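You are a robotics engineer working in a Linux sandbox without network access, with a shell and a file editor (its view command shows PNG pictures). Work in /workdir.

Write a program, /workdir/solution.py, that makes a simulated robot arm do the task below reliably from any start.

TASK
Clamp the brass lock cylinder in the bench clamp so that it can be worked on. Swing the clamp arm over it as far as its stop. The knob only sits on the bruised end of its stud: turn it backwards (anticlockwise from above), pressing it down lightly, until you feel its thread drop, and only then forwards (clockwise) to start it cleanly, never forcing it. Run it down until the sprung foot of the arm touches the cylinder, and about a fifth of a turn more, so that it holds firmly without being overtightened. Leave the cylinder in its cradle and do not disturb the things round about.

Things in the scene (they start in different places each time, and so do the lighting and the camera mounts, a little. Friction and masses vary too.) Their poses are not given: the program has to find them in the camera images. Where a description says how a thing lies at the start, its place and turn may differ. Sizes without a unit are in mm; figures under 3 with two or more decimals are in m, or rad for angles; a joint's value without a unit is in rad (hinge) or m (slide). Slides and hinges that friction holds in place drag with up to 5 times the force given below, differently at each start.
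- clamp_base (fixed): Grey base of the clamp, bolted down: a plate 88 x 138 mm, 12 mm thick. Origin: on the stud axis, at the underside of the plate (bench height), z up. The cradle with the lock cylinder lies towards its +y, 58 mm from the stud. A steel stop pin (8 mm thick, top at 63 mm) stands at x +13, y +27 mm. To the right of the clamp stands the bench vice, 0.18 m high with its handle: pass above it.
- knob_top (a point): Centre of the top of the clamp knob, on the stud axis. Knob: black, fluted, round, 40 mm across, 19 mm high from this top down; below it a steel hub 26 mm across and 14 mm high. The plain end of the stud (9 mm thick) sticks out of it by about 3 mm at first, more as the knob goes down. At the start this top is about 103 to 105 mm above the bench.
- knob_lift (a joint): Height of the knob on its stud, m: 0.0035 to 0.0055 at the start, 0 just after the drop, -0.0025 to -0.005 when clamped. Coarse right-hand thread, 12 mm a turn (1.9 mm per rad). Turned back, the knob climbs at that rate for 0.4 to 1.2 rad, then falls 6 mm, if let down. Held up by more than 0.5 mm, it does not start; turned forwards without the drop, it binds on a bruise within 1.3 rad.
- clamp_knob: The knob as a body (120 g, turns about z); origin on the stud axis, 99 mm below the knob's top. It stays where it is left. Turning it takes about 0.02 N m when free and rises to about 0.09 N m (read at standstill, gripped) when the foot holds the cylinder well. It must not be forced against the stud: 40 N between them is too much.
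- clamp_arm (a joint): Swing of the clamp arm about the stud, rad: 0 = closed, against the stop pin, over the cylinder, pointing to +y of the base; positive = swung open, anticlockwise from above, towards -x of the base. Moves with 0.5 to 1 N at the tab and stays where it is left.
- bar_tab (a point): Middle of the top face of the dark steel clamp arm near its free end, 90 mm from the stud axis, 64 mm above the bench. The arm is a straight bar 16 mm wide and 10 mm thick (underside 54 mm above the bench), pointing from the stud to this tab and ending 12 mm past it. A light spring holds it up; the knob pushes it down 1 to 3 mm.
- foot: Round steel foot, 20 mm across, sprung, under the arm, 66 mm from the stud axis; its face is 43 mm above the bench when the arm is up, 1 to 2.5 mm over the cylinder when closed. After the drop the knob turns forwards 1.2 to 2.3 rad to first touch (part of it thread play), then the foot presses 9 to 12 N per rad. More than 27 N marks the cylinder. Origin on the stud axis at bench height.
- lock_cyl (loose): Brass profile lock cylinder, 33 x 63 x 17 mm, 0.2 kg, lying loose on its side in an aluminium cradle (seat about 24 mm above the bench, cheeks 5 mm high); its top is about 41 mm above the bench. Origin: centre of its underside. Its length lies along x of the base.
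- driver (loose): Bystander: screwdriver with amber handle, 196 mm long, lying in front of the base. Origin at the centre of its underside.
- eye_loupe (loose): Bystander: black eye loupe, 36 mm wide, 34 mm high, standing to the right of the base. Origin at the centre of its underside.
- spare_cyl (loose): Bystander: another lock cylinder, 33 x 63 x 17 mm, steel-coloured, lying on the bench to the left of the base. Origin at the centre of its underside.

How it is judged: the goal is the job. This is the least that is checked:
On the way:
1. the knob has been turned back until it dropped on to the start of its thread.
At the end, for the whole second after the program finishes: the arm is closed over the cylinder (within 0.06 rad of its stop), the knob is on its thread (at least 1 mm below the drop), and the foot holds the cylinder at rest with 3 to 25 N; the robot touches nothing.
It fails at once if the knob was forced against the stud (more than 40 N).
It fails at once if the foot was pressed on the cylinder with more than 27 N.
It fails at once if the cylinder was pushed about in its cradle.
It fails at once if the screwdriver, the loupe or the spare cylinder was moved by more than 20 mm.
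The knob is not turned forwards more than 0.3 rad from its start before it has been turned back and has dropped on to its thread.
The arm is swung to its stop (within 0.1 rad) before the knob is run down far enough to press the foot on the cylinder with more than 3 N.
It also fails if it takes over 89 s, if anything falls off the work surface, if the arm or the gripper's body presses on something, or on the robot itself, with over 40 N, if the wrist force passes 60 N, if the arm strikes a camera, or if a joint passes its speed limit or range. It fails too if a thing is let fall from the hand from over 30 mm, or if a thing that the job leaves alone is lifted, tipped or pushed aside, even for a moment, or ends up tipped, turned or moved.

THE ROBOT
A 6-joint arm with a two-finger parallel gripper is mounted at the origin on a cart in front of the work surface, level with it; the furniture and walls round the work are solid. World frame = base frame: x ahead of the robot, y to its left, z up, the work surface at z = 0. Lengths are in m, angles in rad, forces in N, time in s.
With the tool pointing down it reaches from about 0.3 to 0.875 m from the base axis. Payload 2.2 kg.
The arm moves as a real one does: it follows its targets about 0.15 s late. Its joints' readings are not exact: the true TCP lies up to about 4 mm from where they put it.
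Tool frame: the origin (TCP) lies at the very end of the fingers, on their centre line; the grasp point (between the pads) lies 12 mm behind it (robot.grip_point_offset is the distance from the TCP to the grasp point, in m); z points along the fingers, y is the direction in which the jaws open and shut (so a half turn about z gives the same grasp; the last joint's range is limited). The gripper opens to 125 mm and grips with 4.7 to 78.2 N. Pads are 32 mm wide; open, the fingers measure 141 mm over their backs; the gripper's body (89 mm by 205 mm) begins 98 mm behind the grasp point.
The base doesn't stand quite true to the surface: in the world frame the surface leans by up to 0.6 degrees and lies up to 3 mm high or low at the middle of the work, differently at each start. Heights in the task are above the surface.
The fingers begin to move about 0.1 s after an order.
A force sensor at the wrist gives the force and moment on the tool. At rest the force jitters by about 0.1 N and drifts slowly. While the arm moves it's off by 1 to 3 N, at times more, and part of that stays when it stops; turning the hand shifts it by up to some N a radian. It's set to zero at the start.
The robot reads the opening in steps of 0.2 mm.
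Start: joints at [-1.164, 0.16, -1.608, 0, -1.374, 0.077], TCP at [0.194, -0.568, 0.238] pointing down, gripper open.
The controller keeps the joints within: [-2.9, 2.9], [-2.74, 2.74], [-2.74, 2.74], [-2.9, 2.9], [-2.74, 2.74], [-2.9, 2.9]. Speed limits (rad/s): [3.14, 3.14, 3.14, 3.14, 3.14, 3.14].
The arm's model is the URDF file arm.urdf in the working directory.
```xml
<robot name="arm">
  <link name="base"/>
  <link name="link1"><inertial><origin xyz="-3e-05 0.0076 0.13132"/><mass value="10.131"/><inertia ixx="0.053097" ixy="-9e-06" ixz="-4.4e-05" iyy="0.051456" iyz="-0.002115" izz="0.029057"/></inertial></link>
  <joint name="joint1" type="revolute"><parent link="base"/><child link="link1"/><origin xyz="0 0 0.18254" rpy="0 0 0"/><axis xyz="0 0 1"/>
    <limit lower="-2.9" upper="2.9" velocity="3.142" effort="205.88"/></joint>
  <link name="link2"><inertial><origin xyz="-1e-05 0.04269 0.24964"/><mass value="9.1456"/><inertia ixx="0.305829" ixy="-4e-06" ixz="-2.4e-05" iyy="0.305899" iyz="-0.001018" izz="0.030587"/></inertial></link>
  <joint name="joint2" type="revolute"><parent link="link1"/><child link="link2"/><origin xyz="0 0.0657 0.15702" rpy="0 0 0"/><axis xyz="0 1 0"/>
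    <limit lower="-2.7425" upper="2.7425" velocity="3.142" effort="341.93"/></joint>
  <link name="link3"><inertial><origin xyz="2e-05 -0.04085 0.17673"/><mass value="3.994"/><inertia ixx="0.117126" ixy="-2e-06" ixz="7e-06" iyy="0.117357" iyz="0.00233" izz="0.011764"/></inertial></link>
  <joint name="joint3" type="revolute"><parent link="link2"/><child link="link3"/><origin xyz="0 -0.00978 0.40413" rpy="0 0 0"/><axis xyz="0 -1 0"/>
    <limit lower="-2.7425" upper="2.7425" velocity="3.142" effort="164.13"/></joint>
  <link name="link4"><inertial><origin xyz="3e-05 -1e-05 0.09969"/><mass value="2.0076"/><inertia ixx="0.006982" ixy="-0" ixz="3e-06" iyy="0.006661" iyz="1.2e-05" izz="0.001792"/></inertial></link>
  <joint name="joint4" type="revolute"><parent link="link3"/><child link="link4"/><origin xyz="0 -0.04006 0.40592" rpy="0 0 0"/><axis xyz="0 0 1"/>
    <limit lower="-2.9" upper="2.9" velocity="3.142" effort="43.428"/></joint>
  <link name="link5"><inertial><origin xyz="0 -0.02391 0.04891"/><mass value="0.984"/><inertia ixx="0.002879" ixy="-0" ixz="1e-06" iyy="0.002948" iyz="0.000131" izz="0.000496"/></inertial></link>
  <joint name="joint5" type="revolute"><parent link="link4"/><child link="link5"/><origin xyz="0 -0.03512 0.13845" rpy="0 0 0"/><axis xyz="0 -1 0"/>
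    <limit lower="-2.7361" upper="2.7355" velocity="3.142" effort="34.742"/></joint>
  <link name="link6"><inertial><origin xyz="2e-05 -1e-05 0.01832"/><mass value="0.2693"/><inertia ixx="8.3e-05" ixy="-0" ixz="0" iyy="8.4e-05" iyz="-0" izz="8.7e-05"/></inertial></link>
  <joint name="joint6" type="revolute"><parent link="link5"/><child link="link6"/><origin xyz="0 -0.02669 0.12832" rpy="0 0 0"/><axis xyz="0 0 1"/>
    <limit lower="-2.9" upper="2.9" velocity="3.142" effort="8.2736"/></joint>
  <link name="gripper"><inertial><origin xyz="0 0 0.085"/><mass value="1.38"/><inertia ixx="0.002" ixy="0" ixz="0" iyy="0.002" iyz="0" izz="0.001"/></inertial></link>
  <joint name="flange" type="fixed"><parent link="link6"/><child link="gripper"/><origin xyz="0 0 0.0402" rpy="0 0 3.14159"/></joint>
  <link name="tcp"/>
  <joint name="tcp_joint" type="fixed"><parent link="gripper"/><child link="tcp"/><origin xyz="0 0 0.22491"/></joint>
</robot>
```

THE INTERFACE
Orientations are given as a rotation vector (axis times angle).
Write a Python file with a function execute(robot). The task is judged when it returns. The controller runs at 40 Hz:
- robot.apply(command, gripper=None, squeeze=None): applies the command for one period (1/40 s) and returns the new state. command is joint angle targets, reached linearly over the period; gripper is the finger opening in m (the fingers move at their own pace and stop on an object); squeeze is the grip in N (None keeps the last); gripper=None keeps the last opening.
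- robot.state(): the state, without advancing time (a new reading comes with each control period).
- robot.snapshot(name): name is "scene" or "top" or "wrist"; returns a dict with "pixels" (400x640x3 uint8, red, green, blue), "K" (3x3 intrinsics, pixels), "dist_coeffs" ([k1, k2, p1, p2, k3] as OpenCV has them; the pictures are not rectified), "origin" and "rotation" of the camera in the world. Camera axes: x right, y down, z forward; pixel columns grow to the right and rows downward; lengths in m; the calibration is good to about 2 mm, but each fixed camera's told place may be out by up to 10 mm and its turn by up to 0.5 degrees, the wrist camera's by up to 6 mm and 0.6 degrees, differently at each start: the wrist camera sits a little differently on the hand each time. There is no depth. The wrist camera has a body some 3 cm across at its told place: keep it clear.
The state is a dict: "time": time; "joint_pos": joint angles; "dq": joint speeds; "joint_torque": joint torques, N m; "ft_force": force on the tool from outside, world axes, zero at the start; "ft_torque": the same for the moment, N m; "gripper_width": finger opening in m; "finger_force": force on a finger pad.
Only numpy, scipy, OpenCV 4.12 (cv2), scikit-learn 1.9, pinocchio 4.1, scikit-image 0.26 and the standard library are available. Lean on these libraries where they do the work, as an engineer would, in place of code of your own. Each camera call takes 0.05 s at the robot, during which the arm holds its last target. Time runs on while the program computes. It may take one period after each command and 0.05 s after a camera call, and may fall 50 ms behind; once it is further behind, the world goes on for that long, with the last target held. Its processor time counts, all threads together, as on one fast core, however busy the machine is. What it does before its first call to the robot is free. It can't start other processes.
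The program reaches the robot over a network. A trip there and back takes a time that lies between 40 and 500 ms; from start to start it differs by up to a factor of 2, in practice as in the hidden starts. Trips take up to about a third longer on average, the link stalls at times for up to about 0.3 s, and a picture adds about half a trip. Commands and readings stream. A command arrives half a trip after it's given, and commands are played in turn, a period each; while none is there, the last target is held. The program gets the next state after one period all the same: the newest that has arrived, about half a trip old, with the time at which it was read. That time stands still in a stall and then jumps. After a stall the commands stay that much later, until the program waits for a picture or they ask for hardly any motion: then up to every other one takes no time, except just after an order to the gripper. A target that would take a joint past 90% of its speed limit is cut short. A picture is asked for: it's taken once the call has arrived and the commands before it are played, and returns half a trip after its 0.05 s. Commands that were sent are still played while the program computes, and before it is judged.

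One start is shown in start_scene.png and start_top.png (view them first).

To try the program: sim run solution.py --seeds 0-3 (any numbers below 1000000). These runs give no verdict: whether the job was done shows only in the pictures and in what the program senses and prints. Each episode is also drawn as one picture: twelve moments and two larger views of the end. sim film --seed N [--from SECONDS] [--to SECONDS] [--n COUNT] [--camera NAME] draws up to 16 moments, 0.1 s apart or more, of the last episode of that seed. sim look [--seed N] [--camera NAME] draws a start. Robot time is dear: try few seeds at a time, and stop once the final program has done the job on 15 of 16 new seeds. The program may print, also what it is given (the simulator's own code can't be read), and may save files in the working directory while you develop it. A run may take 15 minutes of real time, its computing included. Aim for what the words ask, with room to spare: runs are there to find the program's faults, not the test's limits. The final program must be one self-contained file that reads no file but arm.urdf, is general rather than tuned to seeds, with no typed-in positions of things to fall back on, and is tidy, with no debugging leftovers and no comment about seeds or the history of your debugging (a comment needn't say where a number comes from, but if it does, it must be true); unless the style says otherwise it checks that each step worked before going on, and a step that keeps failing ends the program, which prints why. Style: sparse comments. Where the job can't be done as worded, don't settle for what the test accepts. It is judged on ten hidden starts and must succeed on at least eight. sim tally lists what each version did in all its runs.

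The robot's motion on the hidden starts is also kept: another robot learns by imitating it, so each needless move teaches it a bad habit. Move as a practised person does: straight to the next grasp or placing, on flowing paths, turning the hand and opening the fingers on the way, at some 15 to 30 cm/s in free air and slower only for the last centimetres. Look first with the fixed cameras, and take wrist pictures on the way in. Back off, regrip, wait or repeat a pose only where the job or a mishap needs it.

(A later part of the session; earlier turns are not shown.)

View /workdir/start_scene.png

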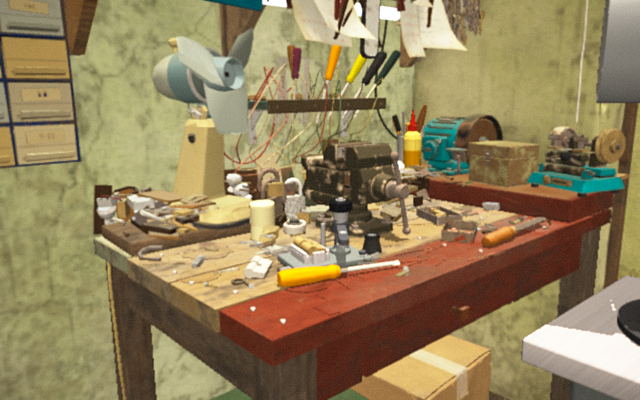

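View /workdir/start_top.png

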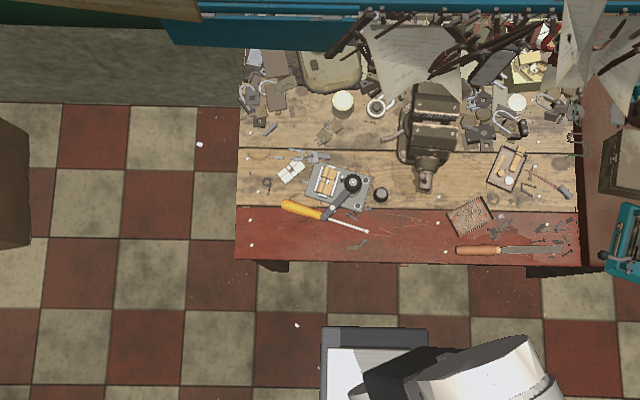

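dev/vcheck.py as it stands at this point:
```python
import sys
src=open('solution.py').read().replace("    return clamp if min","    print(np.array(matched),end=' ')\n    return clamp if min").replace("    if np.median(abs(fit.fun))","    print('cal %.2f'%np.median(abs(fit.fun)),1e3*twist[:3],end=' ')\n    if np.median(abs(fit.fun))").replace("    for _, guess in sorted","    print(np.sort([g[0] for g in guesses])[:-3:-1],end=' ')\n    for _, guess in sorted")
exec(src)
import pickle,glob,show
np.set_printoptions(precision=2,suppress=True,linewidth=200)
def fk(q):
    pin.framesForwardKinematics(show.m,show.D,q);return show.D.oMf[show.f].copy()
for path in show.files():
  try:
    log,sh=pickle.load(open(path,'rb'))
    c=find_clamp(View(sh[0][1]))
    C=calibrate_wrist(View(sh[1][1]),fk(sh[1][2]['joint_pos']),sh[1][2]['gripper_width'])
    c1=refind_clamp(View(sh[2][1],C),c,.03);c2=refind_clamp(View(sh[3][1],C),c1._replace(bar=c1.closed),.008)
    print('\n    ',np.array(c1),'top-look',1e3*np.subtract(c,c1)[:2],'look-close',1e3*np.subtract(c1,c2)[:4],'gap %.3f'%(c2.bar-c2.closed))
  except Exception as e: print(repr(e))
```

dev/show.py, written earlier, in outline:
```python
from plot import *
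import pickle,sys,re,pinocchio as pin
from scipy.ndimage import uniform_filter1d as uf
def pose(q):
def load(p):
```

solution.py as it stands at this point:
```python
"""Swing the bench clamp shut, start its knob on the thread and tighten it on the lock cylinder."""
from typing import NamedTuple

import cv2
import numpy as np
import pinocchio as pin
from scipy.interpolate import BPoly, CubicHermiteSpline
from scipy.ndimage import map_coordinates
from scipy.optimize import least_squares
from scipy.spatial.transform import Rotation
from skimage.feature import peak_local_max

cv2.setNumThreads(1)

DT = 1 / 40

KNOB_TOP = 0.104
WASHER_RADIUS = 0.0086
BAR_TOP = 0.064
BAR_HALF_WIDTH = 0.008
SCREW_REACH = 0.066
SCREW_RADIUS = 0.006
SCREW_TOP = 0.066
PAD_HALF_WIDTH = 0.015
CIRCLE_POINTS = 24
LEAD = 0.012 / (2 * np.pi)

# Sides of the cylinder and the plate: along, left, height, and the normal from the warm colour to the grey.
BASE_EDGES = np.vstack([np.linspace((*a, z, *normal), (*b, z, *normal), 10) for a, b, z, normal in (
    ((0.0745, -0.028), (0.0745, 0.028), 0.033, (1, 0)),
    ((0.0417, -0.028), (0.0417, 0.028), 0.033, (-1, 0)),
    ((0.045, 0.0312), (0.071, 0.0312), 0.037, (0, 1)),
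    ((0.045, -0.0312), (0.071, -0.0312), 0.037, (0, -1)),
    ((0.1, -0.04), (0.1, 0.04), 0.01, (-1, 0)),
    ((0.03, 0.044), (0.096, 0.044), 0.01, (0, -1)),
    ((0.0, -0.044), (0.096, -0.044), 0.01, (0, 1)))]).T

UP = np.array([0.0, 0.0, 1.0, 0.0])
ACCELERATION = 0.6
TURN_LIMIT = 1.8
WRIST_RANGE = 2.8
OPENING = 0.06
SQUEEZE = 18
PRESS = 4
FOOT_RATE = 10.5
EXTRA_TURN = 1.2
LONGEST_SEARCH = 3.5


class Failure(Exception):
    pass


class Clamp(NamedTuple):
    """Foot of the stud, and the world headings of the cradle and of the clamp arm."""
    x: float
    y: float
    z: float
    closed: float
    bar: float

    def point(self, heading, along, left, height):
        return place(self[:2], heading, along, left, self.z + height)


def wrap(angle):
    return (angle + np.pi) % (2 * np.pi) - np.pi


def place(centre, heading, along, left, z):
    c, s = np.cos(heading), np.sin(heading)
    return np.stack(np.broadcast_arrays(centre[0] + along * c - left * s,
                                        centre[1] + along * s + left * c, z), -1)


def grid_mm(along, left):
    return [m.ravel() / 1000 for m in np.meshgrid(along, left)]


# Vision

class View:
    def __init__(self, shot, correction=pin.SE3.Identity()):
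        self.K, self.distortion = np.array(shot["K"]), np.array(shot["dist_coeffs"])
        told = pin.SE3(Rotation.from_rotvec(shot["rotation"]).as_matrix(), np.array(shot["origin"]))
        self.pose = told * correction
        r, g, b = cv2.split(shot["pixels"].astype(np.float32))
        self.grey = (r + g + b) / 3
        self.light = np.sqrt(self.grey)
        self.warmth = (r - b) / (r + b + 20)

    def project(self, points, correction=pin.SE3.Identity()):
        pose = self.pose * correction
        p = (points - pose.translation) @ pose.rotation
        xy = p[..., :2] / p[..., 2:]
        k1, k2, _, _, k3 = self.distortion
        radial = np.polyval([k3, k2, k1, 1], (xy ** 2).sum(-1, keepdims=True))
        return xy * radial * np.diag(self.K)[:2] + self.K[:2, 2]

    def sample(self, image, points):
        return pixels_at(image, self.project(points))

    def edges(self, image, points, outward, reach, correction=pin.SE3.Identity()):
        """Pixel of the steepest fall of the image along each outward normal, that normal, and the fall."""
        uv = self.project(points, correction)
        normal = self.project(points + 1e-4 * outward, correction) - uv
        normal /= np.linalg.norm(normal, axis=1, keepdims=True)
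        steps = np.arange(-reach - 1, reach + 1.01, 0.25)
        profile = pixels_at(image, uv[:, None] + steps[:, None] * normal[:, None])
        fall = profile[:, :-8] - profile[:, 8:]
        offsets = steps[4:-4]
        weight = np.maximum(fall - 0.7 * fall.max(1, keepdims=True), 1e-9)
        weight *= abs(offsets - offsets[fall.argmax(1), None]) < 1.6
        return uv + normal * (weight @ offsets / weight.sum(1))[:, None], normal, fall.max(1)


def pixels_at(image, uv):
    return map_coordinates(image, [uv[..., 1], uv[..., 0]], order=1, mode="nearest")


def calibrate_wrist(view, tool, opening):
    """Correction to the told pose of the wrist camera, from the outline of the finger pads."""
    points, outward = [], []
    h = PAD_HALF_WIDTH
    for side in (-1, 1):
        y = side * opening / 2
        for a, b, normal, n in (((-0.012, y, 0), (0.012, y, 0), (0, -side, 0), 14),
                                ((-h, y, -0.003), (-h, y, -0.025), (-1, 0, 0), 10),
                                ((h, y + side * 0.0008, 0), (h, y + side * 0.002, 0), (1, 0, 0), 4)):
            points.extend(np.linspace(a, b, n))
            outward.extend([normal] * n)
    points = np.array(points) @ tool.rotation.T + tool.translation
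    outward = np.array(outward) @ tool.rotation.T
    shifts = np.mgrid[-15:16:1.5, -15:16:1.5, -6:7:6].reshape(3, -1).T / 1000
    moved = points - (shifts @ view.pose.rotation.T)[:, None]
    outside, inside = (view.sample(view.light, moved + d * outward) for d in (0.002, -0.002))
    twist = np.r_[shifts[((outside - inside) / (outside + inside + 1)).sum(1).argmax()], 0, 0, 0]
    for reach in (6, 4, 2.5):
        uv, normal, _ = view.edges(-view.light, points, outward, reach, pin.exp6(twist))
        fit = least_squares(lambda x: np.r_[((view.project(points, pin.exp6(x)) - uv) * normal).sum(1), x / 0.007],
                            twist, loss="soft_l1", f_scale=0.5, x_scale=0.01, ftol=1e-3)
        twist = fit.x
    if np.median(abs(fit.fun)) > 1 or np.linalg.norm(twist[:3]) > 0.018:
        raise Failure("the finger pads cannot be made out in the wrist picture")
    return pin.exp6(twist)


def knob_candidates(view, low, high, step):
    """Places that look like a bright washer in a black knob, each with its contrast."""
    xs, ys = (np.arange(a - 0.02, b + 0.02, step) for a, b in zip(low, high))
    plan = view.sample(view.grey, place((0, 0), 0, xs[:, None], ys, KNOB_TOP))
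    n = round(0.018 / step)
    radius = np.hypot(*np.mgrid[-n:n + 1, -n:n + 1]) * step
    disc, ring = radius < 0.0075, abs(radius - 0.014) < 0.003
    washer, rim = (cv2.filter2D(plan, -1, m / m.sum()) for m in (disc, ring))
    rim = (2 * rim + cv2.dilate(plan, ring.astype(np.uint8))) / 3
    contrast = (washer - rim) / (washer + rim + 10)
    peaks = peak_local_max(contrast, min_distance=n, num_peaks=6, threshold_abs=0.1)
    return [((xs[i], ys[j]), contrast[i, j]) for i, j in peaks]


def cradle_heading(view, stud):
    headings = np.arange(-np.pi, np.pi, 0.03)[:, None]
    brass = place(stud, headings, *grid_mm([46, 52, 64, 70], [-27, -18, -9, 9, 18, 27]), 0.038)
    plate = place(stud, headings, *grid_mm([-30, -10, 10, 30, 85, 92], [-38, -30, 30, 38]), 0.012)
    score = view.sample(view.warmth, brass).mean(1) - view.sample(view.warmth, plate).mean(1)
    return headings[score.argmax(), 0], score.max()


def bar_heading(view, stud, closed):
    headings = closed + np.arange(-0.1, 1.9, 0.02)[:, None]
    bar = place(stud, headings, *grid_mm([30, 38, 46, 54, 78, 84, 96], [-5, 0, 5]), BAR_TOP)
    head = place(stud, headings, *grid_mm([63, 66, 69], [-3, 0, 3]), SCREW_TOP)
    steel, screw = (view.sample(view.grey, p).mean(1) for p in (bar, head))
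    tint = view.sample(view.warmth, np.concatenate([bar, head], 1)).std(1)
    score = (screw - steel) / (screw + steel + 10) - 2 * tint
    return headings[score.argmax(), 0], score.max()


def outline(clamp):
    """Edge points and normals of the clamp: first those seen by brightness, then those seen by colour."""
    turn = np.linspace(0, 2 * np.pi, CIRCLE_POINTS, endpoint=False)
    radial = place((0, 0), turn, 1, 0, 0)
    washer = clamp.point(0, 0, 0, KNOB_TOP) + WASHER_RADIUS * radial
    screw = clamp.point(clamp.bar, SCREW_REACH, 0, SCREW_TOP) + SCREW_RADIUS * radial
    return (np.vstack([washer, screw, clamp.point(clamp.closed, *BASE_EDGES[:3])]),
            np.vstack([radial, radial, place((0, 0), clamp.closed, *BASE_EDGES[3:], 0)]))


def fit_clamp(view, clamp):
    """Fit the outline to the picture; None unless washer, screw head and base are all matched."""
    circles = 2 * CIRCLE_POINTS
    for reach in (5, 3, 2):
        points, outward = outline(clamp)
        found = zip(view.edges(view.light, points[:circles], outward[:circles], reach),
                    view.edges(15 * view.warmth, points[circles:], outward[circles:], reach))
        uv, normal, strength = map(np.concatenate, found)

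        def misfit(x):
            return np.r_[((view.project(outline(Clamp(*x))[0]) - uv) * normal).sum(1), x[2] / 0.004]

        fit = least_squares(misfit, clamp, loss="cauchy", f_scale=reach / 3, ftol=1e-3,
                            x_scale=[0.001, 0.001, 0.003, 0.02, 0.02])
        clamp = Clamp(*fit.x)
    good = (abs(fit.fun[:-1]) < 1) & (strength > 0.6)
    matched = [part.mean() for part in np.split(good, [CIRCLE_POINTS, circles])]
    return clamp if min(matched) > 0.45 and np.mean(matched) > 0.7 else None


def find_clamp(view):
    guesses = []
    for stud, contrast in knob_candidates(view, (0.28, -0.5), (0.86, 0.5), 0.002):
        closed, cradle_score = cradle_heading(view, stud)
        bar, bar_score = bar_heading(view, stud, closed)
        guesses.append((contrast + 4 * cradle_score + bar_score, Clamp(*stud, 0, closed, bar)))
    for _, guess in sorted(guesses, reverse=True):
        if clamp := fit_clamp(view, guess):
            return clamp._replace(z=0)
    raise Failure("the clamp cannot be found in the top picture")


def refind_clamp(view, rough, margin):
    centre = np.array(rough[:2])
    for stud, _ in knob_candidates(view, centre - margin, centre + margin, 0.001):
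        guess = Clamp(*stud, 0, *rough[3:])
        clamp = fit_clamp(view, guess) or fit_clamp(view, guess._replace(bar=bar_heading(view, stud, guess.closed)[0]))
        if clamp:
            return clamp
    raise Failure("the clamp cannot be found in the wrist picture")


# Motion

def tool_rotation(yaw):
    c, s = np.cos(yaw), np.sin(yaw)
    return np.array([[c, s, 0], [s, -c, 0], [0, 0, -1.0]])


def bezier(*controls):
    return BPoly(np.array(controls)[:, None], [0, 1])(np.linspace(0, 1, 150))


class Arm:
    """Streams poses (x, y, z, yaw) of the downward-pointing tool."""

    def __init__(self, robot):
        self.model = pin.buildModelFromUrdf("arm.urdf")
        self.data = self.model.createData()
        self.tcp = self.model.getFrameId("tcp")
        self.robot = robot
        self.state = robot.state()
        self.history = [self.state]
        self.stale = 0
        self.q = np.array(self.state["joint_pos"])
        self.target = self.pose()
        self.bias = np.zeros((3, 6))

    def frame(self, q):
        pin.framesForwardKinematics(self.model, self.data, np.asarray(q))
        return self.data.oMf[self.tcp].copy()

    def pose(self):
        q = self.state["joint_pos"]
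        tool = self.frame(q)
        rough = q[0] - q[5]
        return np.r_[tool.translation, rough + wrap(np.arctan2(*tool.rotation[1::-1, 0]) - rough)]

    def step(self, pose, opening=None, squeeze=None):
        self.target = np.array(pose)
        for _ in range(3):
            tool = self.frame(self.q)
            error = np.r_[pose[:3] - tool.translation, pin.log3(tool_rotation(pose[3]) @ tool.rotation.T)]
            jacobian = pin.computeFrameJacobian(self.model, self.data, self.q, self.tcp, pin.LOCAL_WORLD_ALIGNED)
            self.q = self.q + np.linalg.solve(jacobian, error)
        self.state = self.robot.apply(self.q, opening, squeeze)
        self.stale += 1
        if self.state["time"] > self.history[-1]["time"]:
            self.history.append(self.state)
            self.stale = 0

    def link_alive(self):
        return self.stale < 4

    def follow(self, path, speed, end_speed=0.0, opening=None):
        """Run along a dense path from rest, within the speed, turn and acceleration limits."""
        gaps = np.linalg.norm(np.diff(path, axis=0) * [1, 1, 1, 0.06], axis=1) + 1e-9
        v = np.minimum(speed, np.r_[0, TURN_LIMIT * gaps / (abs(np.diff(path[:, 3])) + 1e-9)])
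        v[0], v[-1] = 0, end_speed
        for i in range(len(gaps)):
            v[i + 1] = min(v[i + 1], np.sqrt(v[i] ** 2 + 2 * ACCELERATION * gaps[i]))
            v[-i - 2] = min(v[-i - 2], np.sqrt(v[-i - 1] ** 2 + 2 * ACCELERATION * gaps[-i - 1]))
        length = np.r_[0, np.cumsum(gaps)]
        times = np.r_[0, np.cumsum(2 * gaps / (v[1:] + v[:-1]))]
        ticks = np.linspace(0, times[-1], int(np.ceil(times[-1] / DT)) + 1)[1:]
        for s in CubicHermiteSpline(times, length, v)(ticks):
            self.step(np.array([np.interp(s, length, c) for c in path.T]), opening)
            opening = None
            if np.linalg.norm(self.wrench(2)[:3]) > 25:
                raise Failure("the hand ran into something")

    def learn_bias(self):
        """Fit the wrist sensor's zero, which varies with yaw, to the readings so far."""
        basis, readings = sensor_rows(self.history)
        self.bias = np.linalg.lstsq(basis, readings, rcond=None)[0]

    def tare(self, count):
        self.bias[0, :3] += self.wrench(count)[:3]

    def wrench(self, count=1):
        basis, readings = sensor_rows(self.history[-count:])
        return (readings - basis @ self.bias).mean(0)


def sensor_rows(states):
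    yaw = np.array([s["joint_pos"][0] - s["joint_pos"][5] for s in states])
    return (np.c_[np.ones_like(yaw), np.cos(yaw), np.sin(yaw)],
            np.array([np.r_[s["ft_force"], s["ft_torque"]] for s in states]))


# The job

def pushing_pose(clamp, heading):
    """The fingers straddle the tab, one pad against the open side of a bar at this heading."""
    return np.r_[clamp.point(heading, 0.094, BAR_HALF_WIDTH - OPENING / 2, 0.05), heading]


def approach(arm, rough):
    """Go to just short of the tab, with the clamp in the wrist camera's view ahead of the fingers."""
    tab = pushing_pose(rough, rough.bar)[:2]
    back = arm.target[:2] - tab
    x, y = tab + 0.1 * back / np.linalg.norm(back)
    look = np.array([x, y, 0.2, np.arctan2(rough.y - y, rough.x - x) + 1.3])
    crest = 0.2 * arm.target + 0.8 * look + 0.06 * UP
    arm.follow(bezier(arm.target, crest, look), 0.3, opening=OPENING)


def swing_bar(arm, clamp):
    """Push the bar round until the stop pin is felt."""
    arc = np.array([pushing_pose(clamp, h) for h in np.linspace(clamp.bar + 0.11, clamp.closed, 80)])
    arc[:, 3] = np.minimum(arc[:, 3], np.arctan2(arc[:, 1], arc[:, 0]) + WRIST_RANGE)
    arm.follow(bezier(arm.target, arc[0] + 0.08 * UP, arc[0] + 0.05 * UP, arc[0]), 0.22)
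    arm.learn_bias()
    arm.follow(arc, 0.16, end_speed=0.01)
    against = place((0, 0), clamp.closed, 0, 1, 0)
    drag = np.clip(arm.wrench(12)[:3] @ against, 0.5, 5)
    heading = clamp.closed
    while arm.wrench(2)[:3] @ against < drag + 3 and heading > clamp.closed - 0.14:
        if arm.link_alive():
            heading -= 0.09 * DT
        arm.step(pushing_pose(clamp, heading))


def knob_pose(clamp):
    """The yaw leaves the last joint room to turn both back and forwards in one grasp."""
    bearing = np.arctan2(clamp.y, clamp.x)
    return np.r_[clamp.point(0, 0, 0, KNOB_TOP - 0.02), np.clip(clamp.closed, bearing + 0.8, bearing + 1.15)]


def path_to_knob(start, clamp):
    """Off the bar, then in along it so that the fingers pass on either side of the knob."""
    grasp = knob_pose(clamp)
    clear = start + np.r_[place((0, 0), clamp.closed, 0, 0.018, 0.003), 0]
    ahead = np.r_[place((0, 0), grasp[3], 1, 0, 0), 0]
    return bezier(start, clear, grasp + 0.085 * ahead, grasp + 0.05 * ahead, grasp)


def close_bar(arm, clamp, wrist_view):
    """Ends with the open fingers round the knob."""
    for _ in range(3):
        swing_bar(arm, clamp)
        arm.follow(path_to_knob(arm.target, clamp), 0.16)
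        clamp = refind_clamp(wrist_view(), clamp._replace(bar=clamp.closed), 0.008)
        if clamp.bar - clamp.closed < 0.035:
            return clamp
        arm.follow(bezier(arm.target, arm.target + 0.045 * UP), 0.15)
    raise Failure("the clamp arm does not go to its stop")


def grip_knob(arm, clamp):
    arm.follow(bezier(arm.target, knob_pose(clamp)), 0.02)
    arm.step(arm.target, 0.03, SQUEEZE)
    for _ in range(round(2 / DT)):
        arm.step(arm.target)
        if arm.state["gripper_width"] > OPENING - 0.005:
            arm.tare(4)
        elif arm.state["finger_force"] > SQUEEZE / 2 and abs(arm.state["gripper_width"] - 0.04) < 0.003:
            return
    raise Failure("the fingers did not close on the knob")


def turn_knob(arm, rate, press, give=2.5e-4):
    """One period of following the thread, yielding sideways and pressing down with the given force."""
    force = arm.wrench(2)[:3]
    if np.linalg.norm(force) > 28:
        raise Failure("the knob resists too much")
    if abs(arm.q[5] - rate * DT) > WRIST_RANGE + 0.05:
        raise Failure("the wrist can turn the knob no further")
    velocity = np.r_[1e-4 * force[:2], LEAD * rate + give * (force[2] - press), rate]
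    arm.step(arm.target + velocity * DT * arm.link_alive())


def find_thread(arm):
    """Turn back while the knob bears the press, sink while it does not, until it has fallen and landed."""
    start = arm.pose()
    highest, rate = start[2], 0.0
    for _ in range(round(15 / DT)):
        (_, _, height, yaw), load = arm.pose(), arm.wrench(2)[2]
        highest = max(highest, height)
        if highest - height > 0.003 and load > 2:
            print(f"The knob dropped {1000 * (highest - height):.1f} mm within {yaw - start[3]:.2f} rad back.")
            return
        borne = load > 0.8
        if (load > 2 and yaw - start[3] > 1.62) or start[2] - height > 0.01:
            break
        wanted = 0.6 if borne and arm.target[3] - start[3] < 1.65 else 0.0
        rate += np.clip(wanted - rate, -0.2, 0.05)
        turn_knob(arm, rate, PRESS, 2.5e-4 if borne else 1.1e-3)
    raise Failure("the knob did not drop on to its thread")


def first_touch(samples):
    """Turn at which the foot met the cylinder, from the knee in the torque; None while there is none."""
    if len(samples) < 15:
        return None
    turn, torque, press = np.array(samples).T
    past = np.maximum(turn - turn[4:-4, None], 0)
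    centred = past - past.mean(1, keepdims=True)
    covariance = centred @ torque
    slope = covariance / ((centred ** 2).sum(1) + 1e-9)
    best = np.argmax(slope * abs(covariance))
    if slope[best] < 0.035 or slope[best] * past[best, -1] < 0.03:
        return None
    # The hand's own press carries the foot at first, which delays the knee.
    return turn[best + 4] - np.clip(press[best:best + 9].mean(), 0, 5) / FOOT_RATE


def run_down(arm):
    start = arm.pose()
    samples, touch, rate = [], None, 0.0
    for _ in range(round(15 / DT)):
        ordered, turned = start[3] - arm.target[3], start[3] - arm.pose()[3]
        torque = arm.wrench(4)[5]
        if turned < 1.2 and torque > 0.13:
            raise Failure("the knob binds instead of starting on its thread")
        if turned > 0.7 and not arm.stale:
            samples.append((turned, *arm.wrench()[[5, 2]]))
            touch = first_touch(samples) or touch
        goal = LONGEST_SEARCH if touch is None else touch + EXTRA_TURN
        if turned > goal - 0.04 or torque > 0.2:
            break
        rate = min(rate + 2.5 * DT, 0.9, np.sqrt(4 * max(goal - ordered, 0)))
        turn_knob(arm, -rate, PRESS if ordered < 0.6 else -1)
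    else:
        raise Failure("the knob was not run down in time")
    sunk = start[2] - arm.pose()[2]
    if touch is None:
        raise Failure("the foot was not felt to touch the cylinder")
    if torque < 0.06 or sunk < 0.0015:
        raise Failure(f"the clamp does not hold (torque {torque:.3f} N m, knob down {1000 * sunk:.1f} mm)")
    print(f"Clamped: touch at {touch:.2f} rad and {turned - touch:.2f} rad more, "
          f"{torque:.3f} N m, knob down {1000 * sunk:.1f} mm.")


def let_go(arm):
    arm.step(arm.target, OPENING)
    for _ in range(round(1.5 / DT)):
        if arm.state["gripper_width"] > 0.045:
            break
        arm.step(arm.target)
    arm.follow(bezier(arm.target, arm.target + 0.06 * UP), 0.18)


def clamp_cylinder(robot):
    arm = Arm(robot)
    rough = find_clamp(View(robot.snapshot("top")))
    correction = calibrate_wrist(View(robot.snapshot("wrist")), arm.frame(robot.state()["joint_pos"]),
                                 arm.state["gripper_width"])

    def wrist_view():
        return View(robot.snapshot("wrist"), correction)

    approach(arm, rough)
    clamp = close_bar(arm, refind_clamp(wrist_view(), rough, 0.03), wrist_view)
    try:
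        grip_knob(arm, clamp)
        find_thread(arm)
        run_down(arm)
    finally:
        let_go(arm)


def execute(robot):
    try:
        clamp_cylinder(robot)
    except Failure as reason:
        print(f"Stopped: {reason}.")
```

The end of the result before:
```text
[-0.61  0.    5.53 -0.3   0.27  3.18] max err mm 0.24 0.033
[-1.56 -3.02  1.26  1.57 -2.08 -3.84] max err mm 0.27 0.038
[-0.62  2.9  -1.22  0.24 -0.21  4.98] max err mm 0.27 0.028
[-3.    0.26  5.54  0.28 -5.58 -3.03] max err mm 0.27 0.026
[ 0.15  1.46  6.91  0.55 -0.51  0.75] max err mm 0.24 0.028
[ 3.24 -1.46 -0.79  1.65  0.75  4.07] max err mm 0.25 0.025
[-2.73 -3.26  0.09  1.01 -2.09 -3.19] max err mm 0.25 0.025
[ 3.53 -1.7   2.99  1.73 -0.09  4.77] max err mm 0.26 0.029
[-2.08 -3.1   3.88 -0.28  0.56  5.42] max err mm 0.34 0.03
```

```bash
cd /workdir; cat solution.py dev/rec.py > dev/p4.py; sim run dev/p4.py --seeds 13-15 | tee dev/out.txt; python3 dev/vcheck.py; python3 dev/show.py; cd dev; cat > sp.py <<'E'
from show import *
Pn=[]
for p in files():
    d=load(p);t,i=np.unique(d['t'],return_index=True);P=d['P'][i]
    Pn+=[('speed, z, yawrate/10',[(t[1:],np.linalg.norm(np.diff(P[:,:3],axis=0),axis=1)/np.diff(t)),(t,P[:,2]),(t[1:],np.diff(P[:,3])/np.diff(t)/10)])]
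plot(Pn,'dev/m.png',W=1400,H=260,cols=1)
E
cd ..; python3 dev/sp.py
```

View /workdir/dev/p.png

View /workdir/dev/m.png

```text
seed 13: ran (17.41 s, 0.07 s of it while the program computed)
  peaks (forces smoothed over 0.04 s; joint_speed as a share of its limit): {'wrist_N': 10.83, 'joint_speed': 0.47}
  printed:
    The knob dropped 4.8 mm within 0.88 rad back.
    Clamped: touch at 1.51 rad and 1.16 rad more, 0.107 N m, knob down 3.7 mm.
    LOG dev/logs/r_1799219413239.pk
seed 14: ran (17.57 s, 0.08 s of it while the program computed)
  peaks (forces smoothed over 0.04 s; joint_speed as a share of its limit): {'wrist_N': 8.67, 'joint_speed': 0.5}
  printed:
    The knob dropped 4.9 mm within 1.03 rad back.
    Clamped: touch at 1.52 rad and 1.17 rad more, 0.128 N m, knob down 3.6 mm.
    LOG dev/logs/r_1799219413685.pk
seed 15: ran (16.35 s, 0.07 s of it while the program computed)
  peaks (forces smoothed over 0.04 s; joint_speed as a share of its limit): {'wrist_N': 10.48, 'joint_speed': 0.43}
  printed:
    The knob dropped 4.8 mm within 0.94 rad back.
    Stopped: the clamp does not hold (torque 0.054 N m, knob down 2.8 mm).
    LOG dev/logs/r_1799219416895.pk
seed 13 drawn, picture: /workdir/pics/film_19_13.png
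seed 14 drawn, picture: /workdir/pics/film_19_14.png
seed 15 drawn, picture: /workdir/pics/film_19_15.png
3 run
[1.62 0.76] [1.   1.   0.99] cal 0.23 [-3.    0.26  5.54] [1.   1.   0.71] [1.   1.   0.76] 
     [ 0.51  0.08 -0.    1.34  2.6 ] top-look [12.31  3.27] look-close [-1.15  1.66  1.49 15.64] gap -0.006
[1.77 1.35] [1.   1.   0.94] cal 0.22 [-2.   -2.29  3.15] [1.   1.   0.61] [0.96 1.   0.81] 
     [ 0.48  0.14 -0.    1.96  3.02] top-look [2.16 9.83] look-close [-1.18  1.2  -0.26 17.44] gap -0.004
[1.45 0.94] [1.   1.   0.93] cal 0.20 [4.56 0.26 6.5 ] [0.96 1.   0.71] [0.79 1.   0.74] 
     [ 0.51  0.13 -0.01  1.39  2.41] top-look [2.65 4.83] look-close [-0.34  1.94 -0.24  9.24] gap -0.006
```

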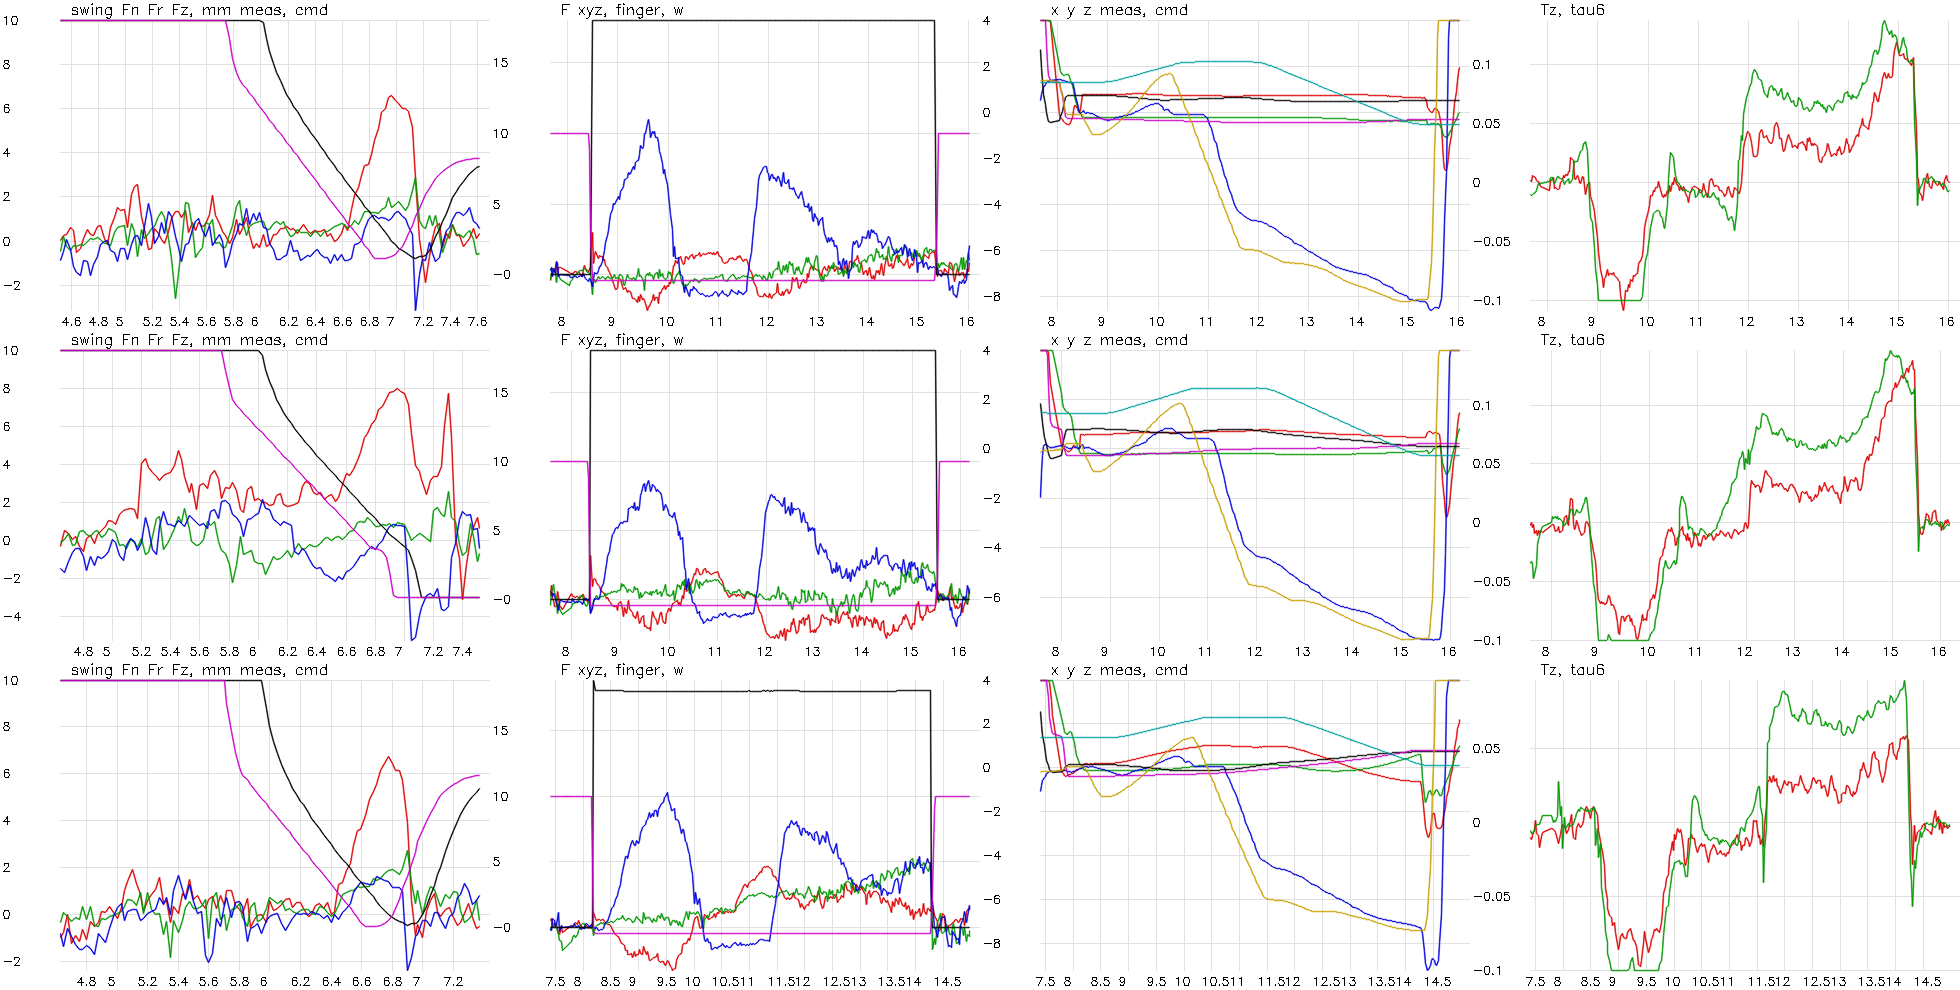

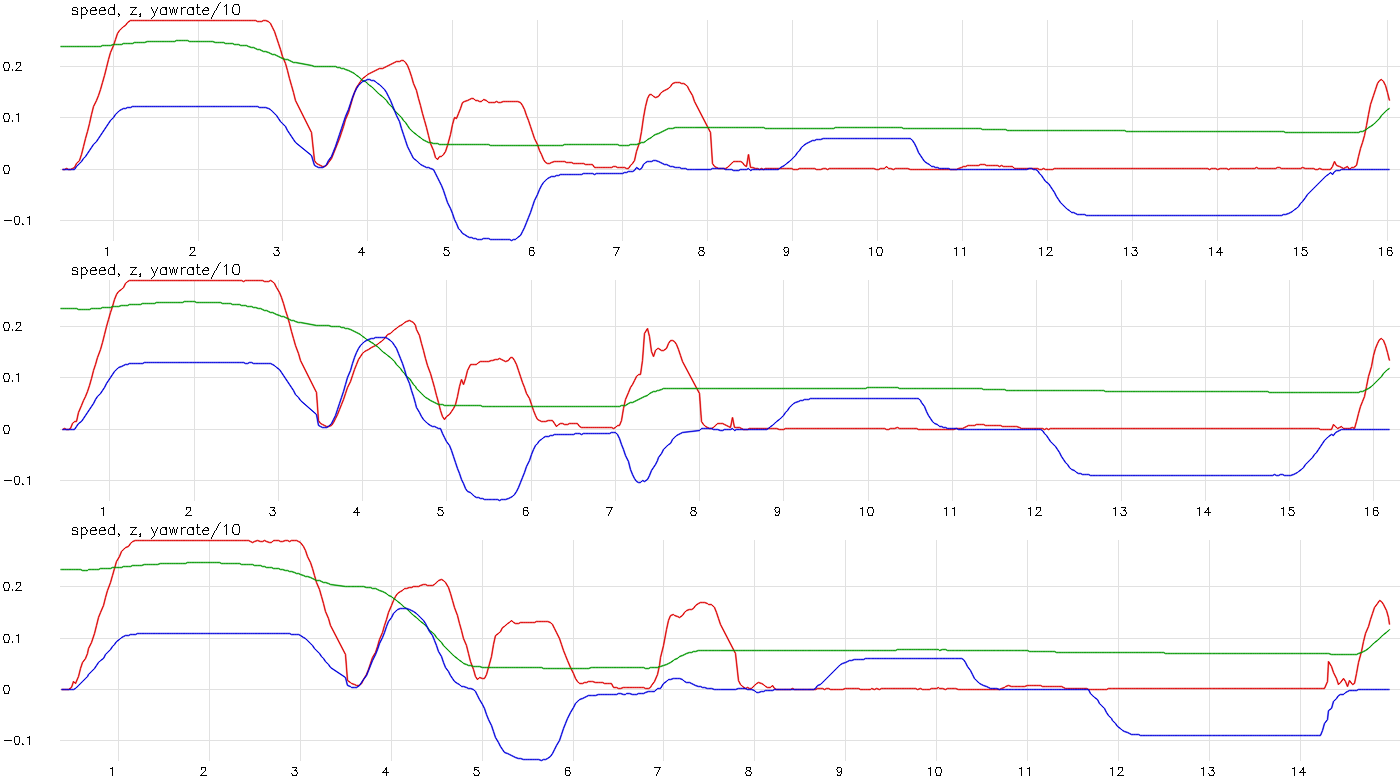

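```bash
cd /workdir; cat > dev/a7.py <<'E'
import sys;sys.path.insert(0,'.')
from solution import *
import pickle,glob,show
np.set_printoptions(precision=2,suppress=True)
o=[]
for p in sorted(glob.glob('dev/logs/*'))[-6:]:
    d=show.load(p);sh=d['shots']
    pin.framesForwardKinematics(show.m,show.D,sh[1][2]['joint_pos']);T=show.D.oMf[show.f].copy()
    C=calibrate_wrist(View(sh[1][1]),T,.125);c=find_clamp(View(sh[0][1]));c1=refind_clamp(View(sh[2][1],C),c,.03);v=View(sh[3][1],C);c2=refind_clamp(v,c1._replace(bar=c1.closed),.008)
    im=cv2.resize(sh[3][1]['pixels'][...,::-1],None,fx=3,fy=3,interpolation=cv2.INTER_CUBIC)
    for u in v.project(outline(c2)[0]): cv2.circle(im,tuple(np.round(u*3+1).astype(int).tolist()),1,(0,255,0),-1)
    o.append(im[210:900,780:1400])
    g=np.flatnonzero(abs(d['ff']-18)<1)[10:];y=d['P'][g,3];c_,s_=np.cos(y),np.sin(y)
    A=np.r_[np.c_[y*0+1,y*0,c_,-s_],np.c_[y*0,y*0+1,s_,c_]];x=np.linalg.lstsq(A,np.r_[d['P'][g,0],d['P'][g,1]],rcond=None)[0]
    print(p,'ecc',1e3*x[2:],'axis-close',1e3*(x[:2]-c2[:2]),'axis-look',1e3*(x[:2]-c1[:2]),1e3*pin.log6(C).vector)
cv2.imwrite('dev/m.png',np.vstack([np.hstack(o[:3]),np.hstack(o[3:])]))
E
python3 dev/a7.py
```

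View /workdir/dev/m.png

```text
dev/logs/r_1799219292988.pk ecc [-0.29 -0.02] axis-close [-0.23  0.46] axis-look [ 0.54 -0.24] [ 0.14  1.45  6.87  0.54 -0.5   0.75]
dev/logs/r_1799219293425.pk ecc [ 0.19 -0.07] axis-close [-0.07  0.12] axis-look [ 1.   -0.91] [ 3.23 -1.47 -0.83  1.64  0.76  4.07]
dev/logs/r_1799219299155.pk ecc [-0.67 -0.03] axis-close [0.3  0.89] axis-look [-0.45 -1.5 ] [-2.74 -3.27  0.04  1.   -2.07 -3.21]
dev/logs/r_1799219413239.pk ecc [ 0.04 -0.08] axis-close [-0.04 -0.03] axis-look [ 1.11 -1.69] [-3.01  0.25  5.5   0.27 -5.56 -3.  ]
dev/logs/r_1799219413685.pk ecc [-0.11 -0.01] axis-close [-0.15  0.15] axis-look [ 1.03 -1.05] [-2.01 -2.3   3.1  -0.9   0.95  0.97]
dev/logs/r_1799219416895.pk ecc [-0.98 -0.04] axis-close [0.18 1.21] axis-look [ 0.51 -0.73] [4.55 0.25 6.45 1.83 1.4  0.34]
```

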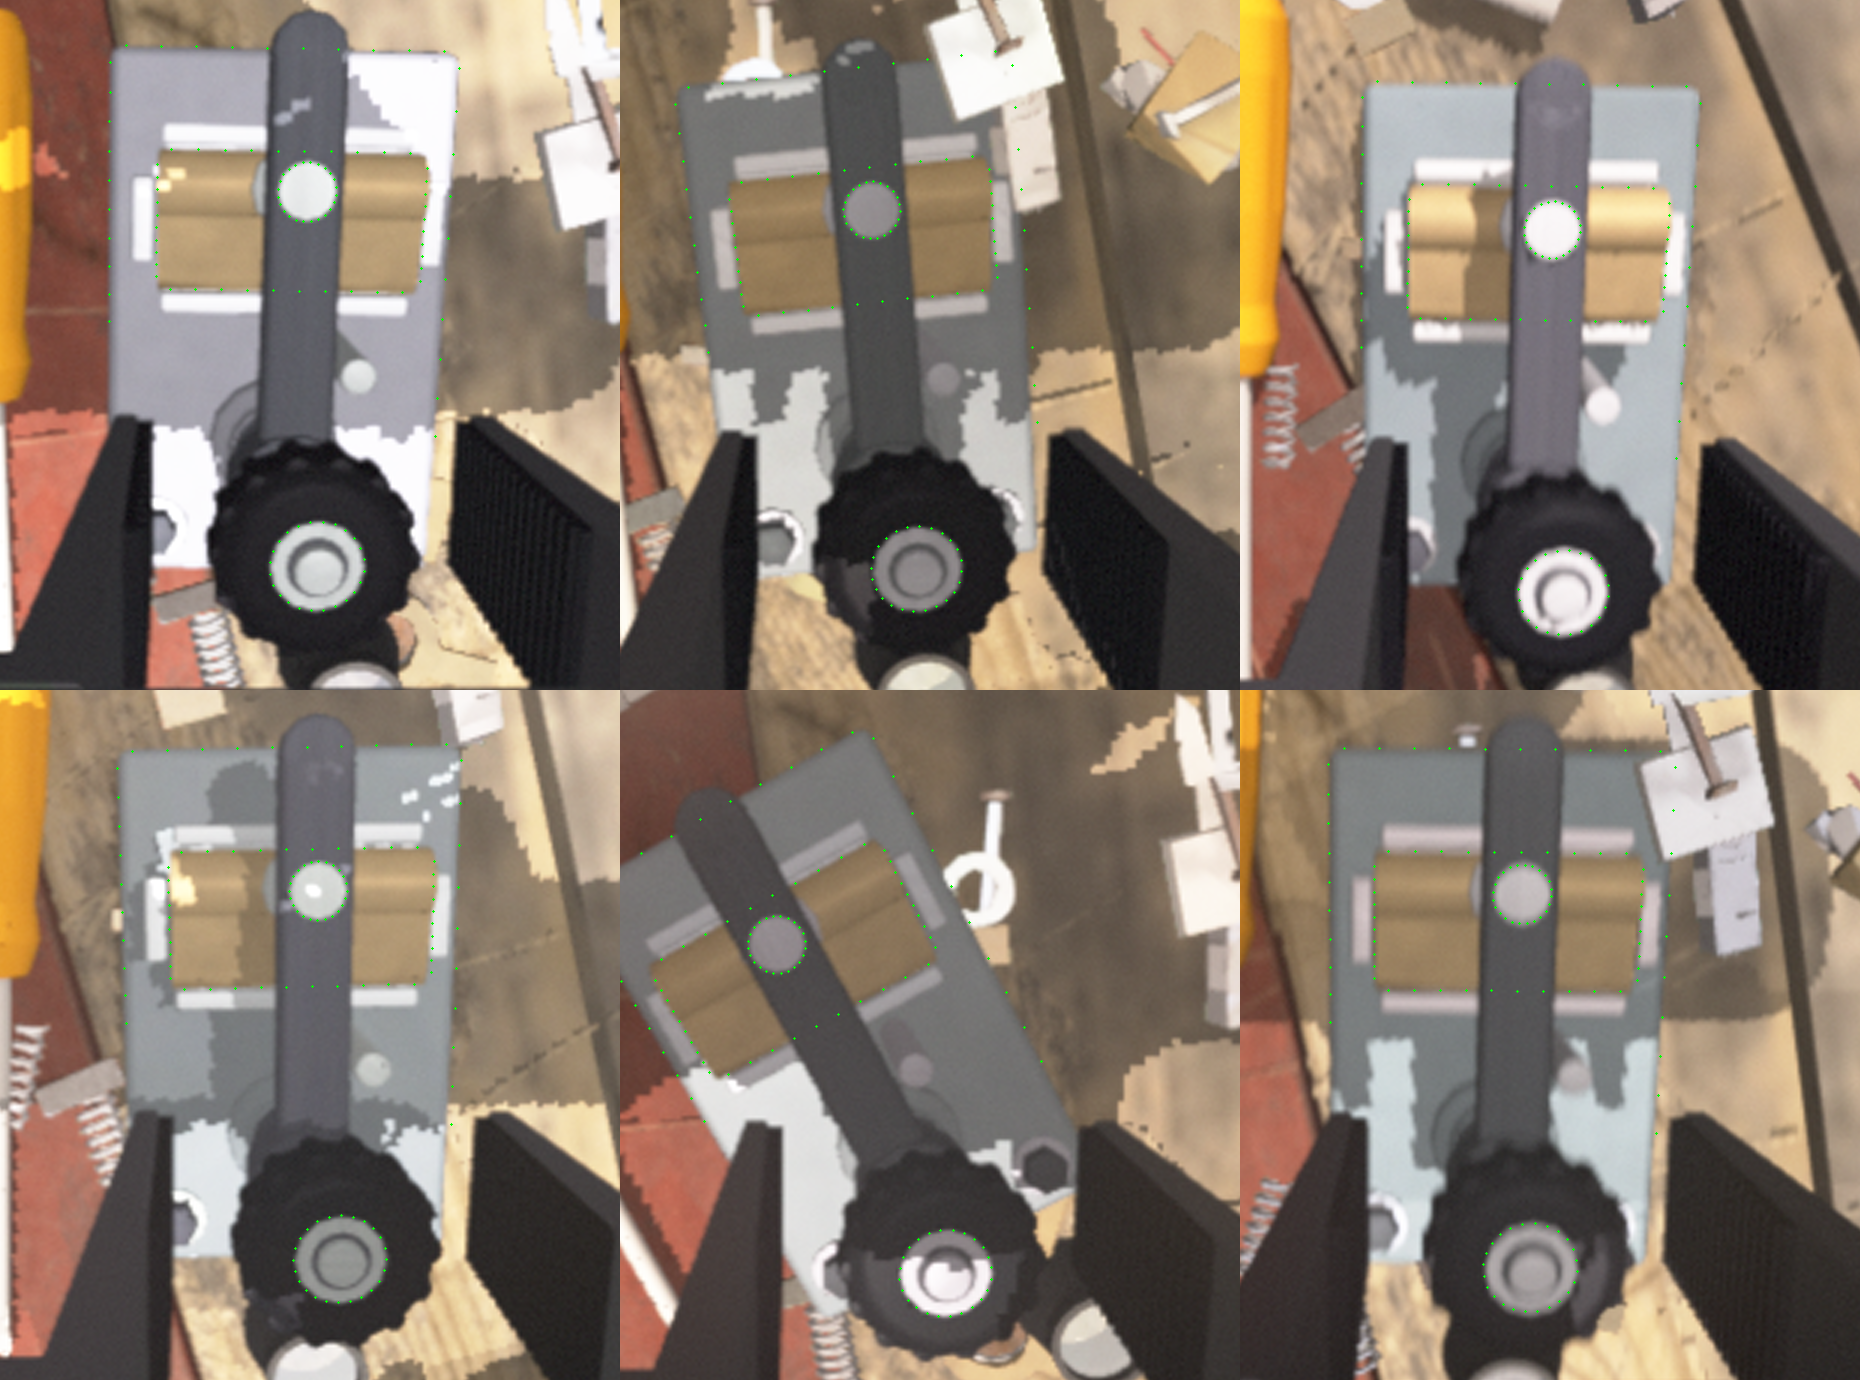

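```bash
cd /workdir; python3 - <<'E'
s=open('solution.py').read()
def sub(a,b):
    global s
    assert s.count(a)==1,a;s=s.replace(a,b)
sub('''    def learn_bias(''','''    def arrive(self):
        for _ in range(round(0.6 / DT)):
            if np.linalg.norm((self.pose() - self.target)[:3]) < 0.003:
                break
            self.step(self.target)

    def learn_bias(''')
sub("clamp), 0.16)\n","clamp), 0.17)\n        arm.arrive()\n")
sub('''0, 0.018, 0.003), 0]''','''0, 0.014, 0.003), 0]''')
sub("bezier(start, clear, grasp + 0.085 * ahead, grasp + 0.05 * ahead, grasp)","bezier(start, clear, clear + 0.036 * UP, grasp + 0.07 * ahead, grasp + 0.045 * ahead, grasp)")
sub('''    covariance = centred @ torque
    slope = covariance / ((centred ** 2).sum(1) + 1e-9)
    best = np.argmax(slope * abs(covariance))
    if slope[best] < 0.035 or slope[best] * past[best, -1] < 0.03:
''','''    slope = np.clip(centred @ torque / ((centred ** 2).sum(1) + 1e-9), *TORQUE_SLOPES)
    best = (torque - slope[:, None] * past).var(1).argmin()
    if slope[best] * past[best, -1] < 0.03:
''')
sub("first_touch(samples) or touch","first_touch(samples)")
sub("EXTRA_TURN = 1.2\n","TORQUE_SLOPES = 0.095, 0.2\nEXTRA_TURN = 1.2\n")
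open('solution.py','w').write(s)
E
cat > dev/a8.py <<'E'
import sys;sys.path.insert(0,'.')
from solution import *
import glob,show
for y in(.05,.2):
 for cl in(1.1,1.57,2.05):
    c=Clamp(.48,y,0,cl,cl);P=path_to_knob(pushing_pose(c,cl-.03),c)
    a,l=grid_mm(np.linspace(-16,16,9),[-30,30])
    pts=np.array([place(p[:2],p[3],a,l,p[2]) for p in P]);r=pts[...,:2]-c[:2];d=np.linalg.norm(r,axis=-1)
    al,le=r@[np.cos(cl),np.sin(cl)],r@[-np.sin(cl),np.cos(cl)]
    bar=np.maximum.reduce([abs(le)-.008,al-.102,pts[...,2]-.067]).min(1)
    print(y,cl,'knob',round(1e3*(d.min()-.02),1),'bar',np.round(1e3*bar[:90:8]))
for p in sorted(glob.glob('dev/logs/*'))[4:]:
    try:d=show.load(p)
    except: continue
    P,W=d['P'],d['W'];g=np.flatnonzero(abs(d['ff']-18)<1);a=g[P[g,3].argmax()];S=[];out=[]
    for i in range(a,g[-1]):
        x=P[a,3]-P[i,3]
        if x>.7 and d['t'][i]>d['t'][i-1]:
            S.append((x,W[i,5],W[i,2]));t=first_touch(S)
            if t and i%7==0: out.append('%.2f>%.2f'%(x,t+1.2))
    print(p[-9:],*out)
E
python3 dev/a8.py
```

```text
0.05 1.1 knob 10.0 bar [-3.  0.  3.  5.  7.  9. 11. 12. 14. 15. 17. 18.]
0.05 1.57 knob 9.9 bar [-3.  0.  3.  5.  6.  6.  6.  7. 10. 12. 14. 15.]
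0.05 2.05 knob 9.8 bar [-3.  0.  3.  3.  3.  2.  3.  7. 10. 12. 14. 15.]
0.2 1.1 knob 9.9 bar [-3.  0.  3.  6.  8. 10. 12. 14. 16. 18. 19. 21.]
0.2 1.57 knob 10.0 bar [-3.  0.  3.  5.  7.  9. 10. 12. 13. 15. 16. 17.]
0.2 2.05 knob 9.9 bar [-3.  0.  3.  4.  5.  4.  4.  7. 10. 12. 14. 15.]
079146.pk 2.25>2.79 2.39>2.78 2.53>2.78 2.67>2.80 2.81>2.82 2.95>2.82 3.09>2.82
079674.pk 2.39>3.02 2.53>2.98 2.67>2.98 2.81>2.98 2.95>3.02 3.09>3.04
082755.pk 2.15>2.56 2.29>2.56 2.43>2.60 2.57>2.62 2.71>2.62 2.85>2.64 2.99>2.62 3.13>2.62
292988.pk 2.21>2.75 2.37>2.67 2.53>2.70 2.64>2.67
293425.pk 2.09>2.80 2.24>2.73 2.36>2.68 2.42>2.68
299155.pk 2.49>3.18 2.65>3.16 2.81>3.18 2.96>3.16 3.08>3.16
413239.pk 2.21>2.73 2.37>2.73 2.52>2.73 2.64>2.73 2.70>2.73
413685.pk 2.08>2.79 2.24>2.69 2.39>2.77 2.55>2.74 2.67>2.72 2.73>2.72
416895.pk 1.87>2.44 2.03>2.53
```

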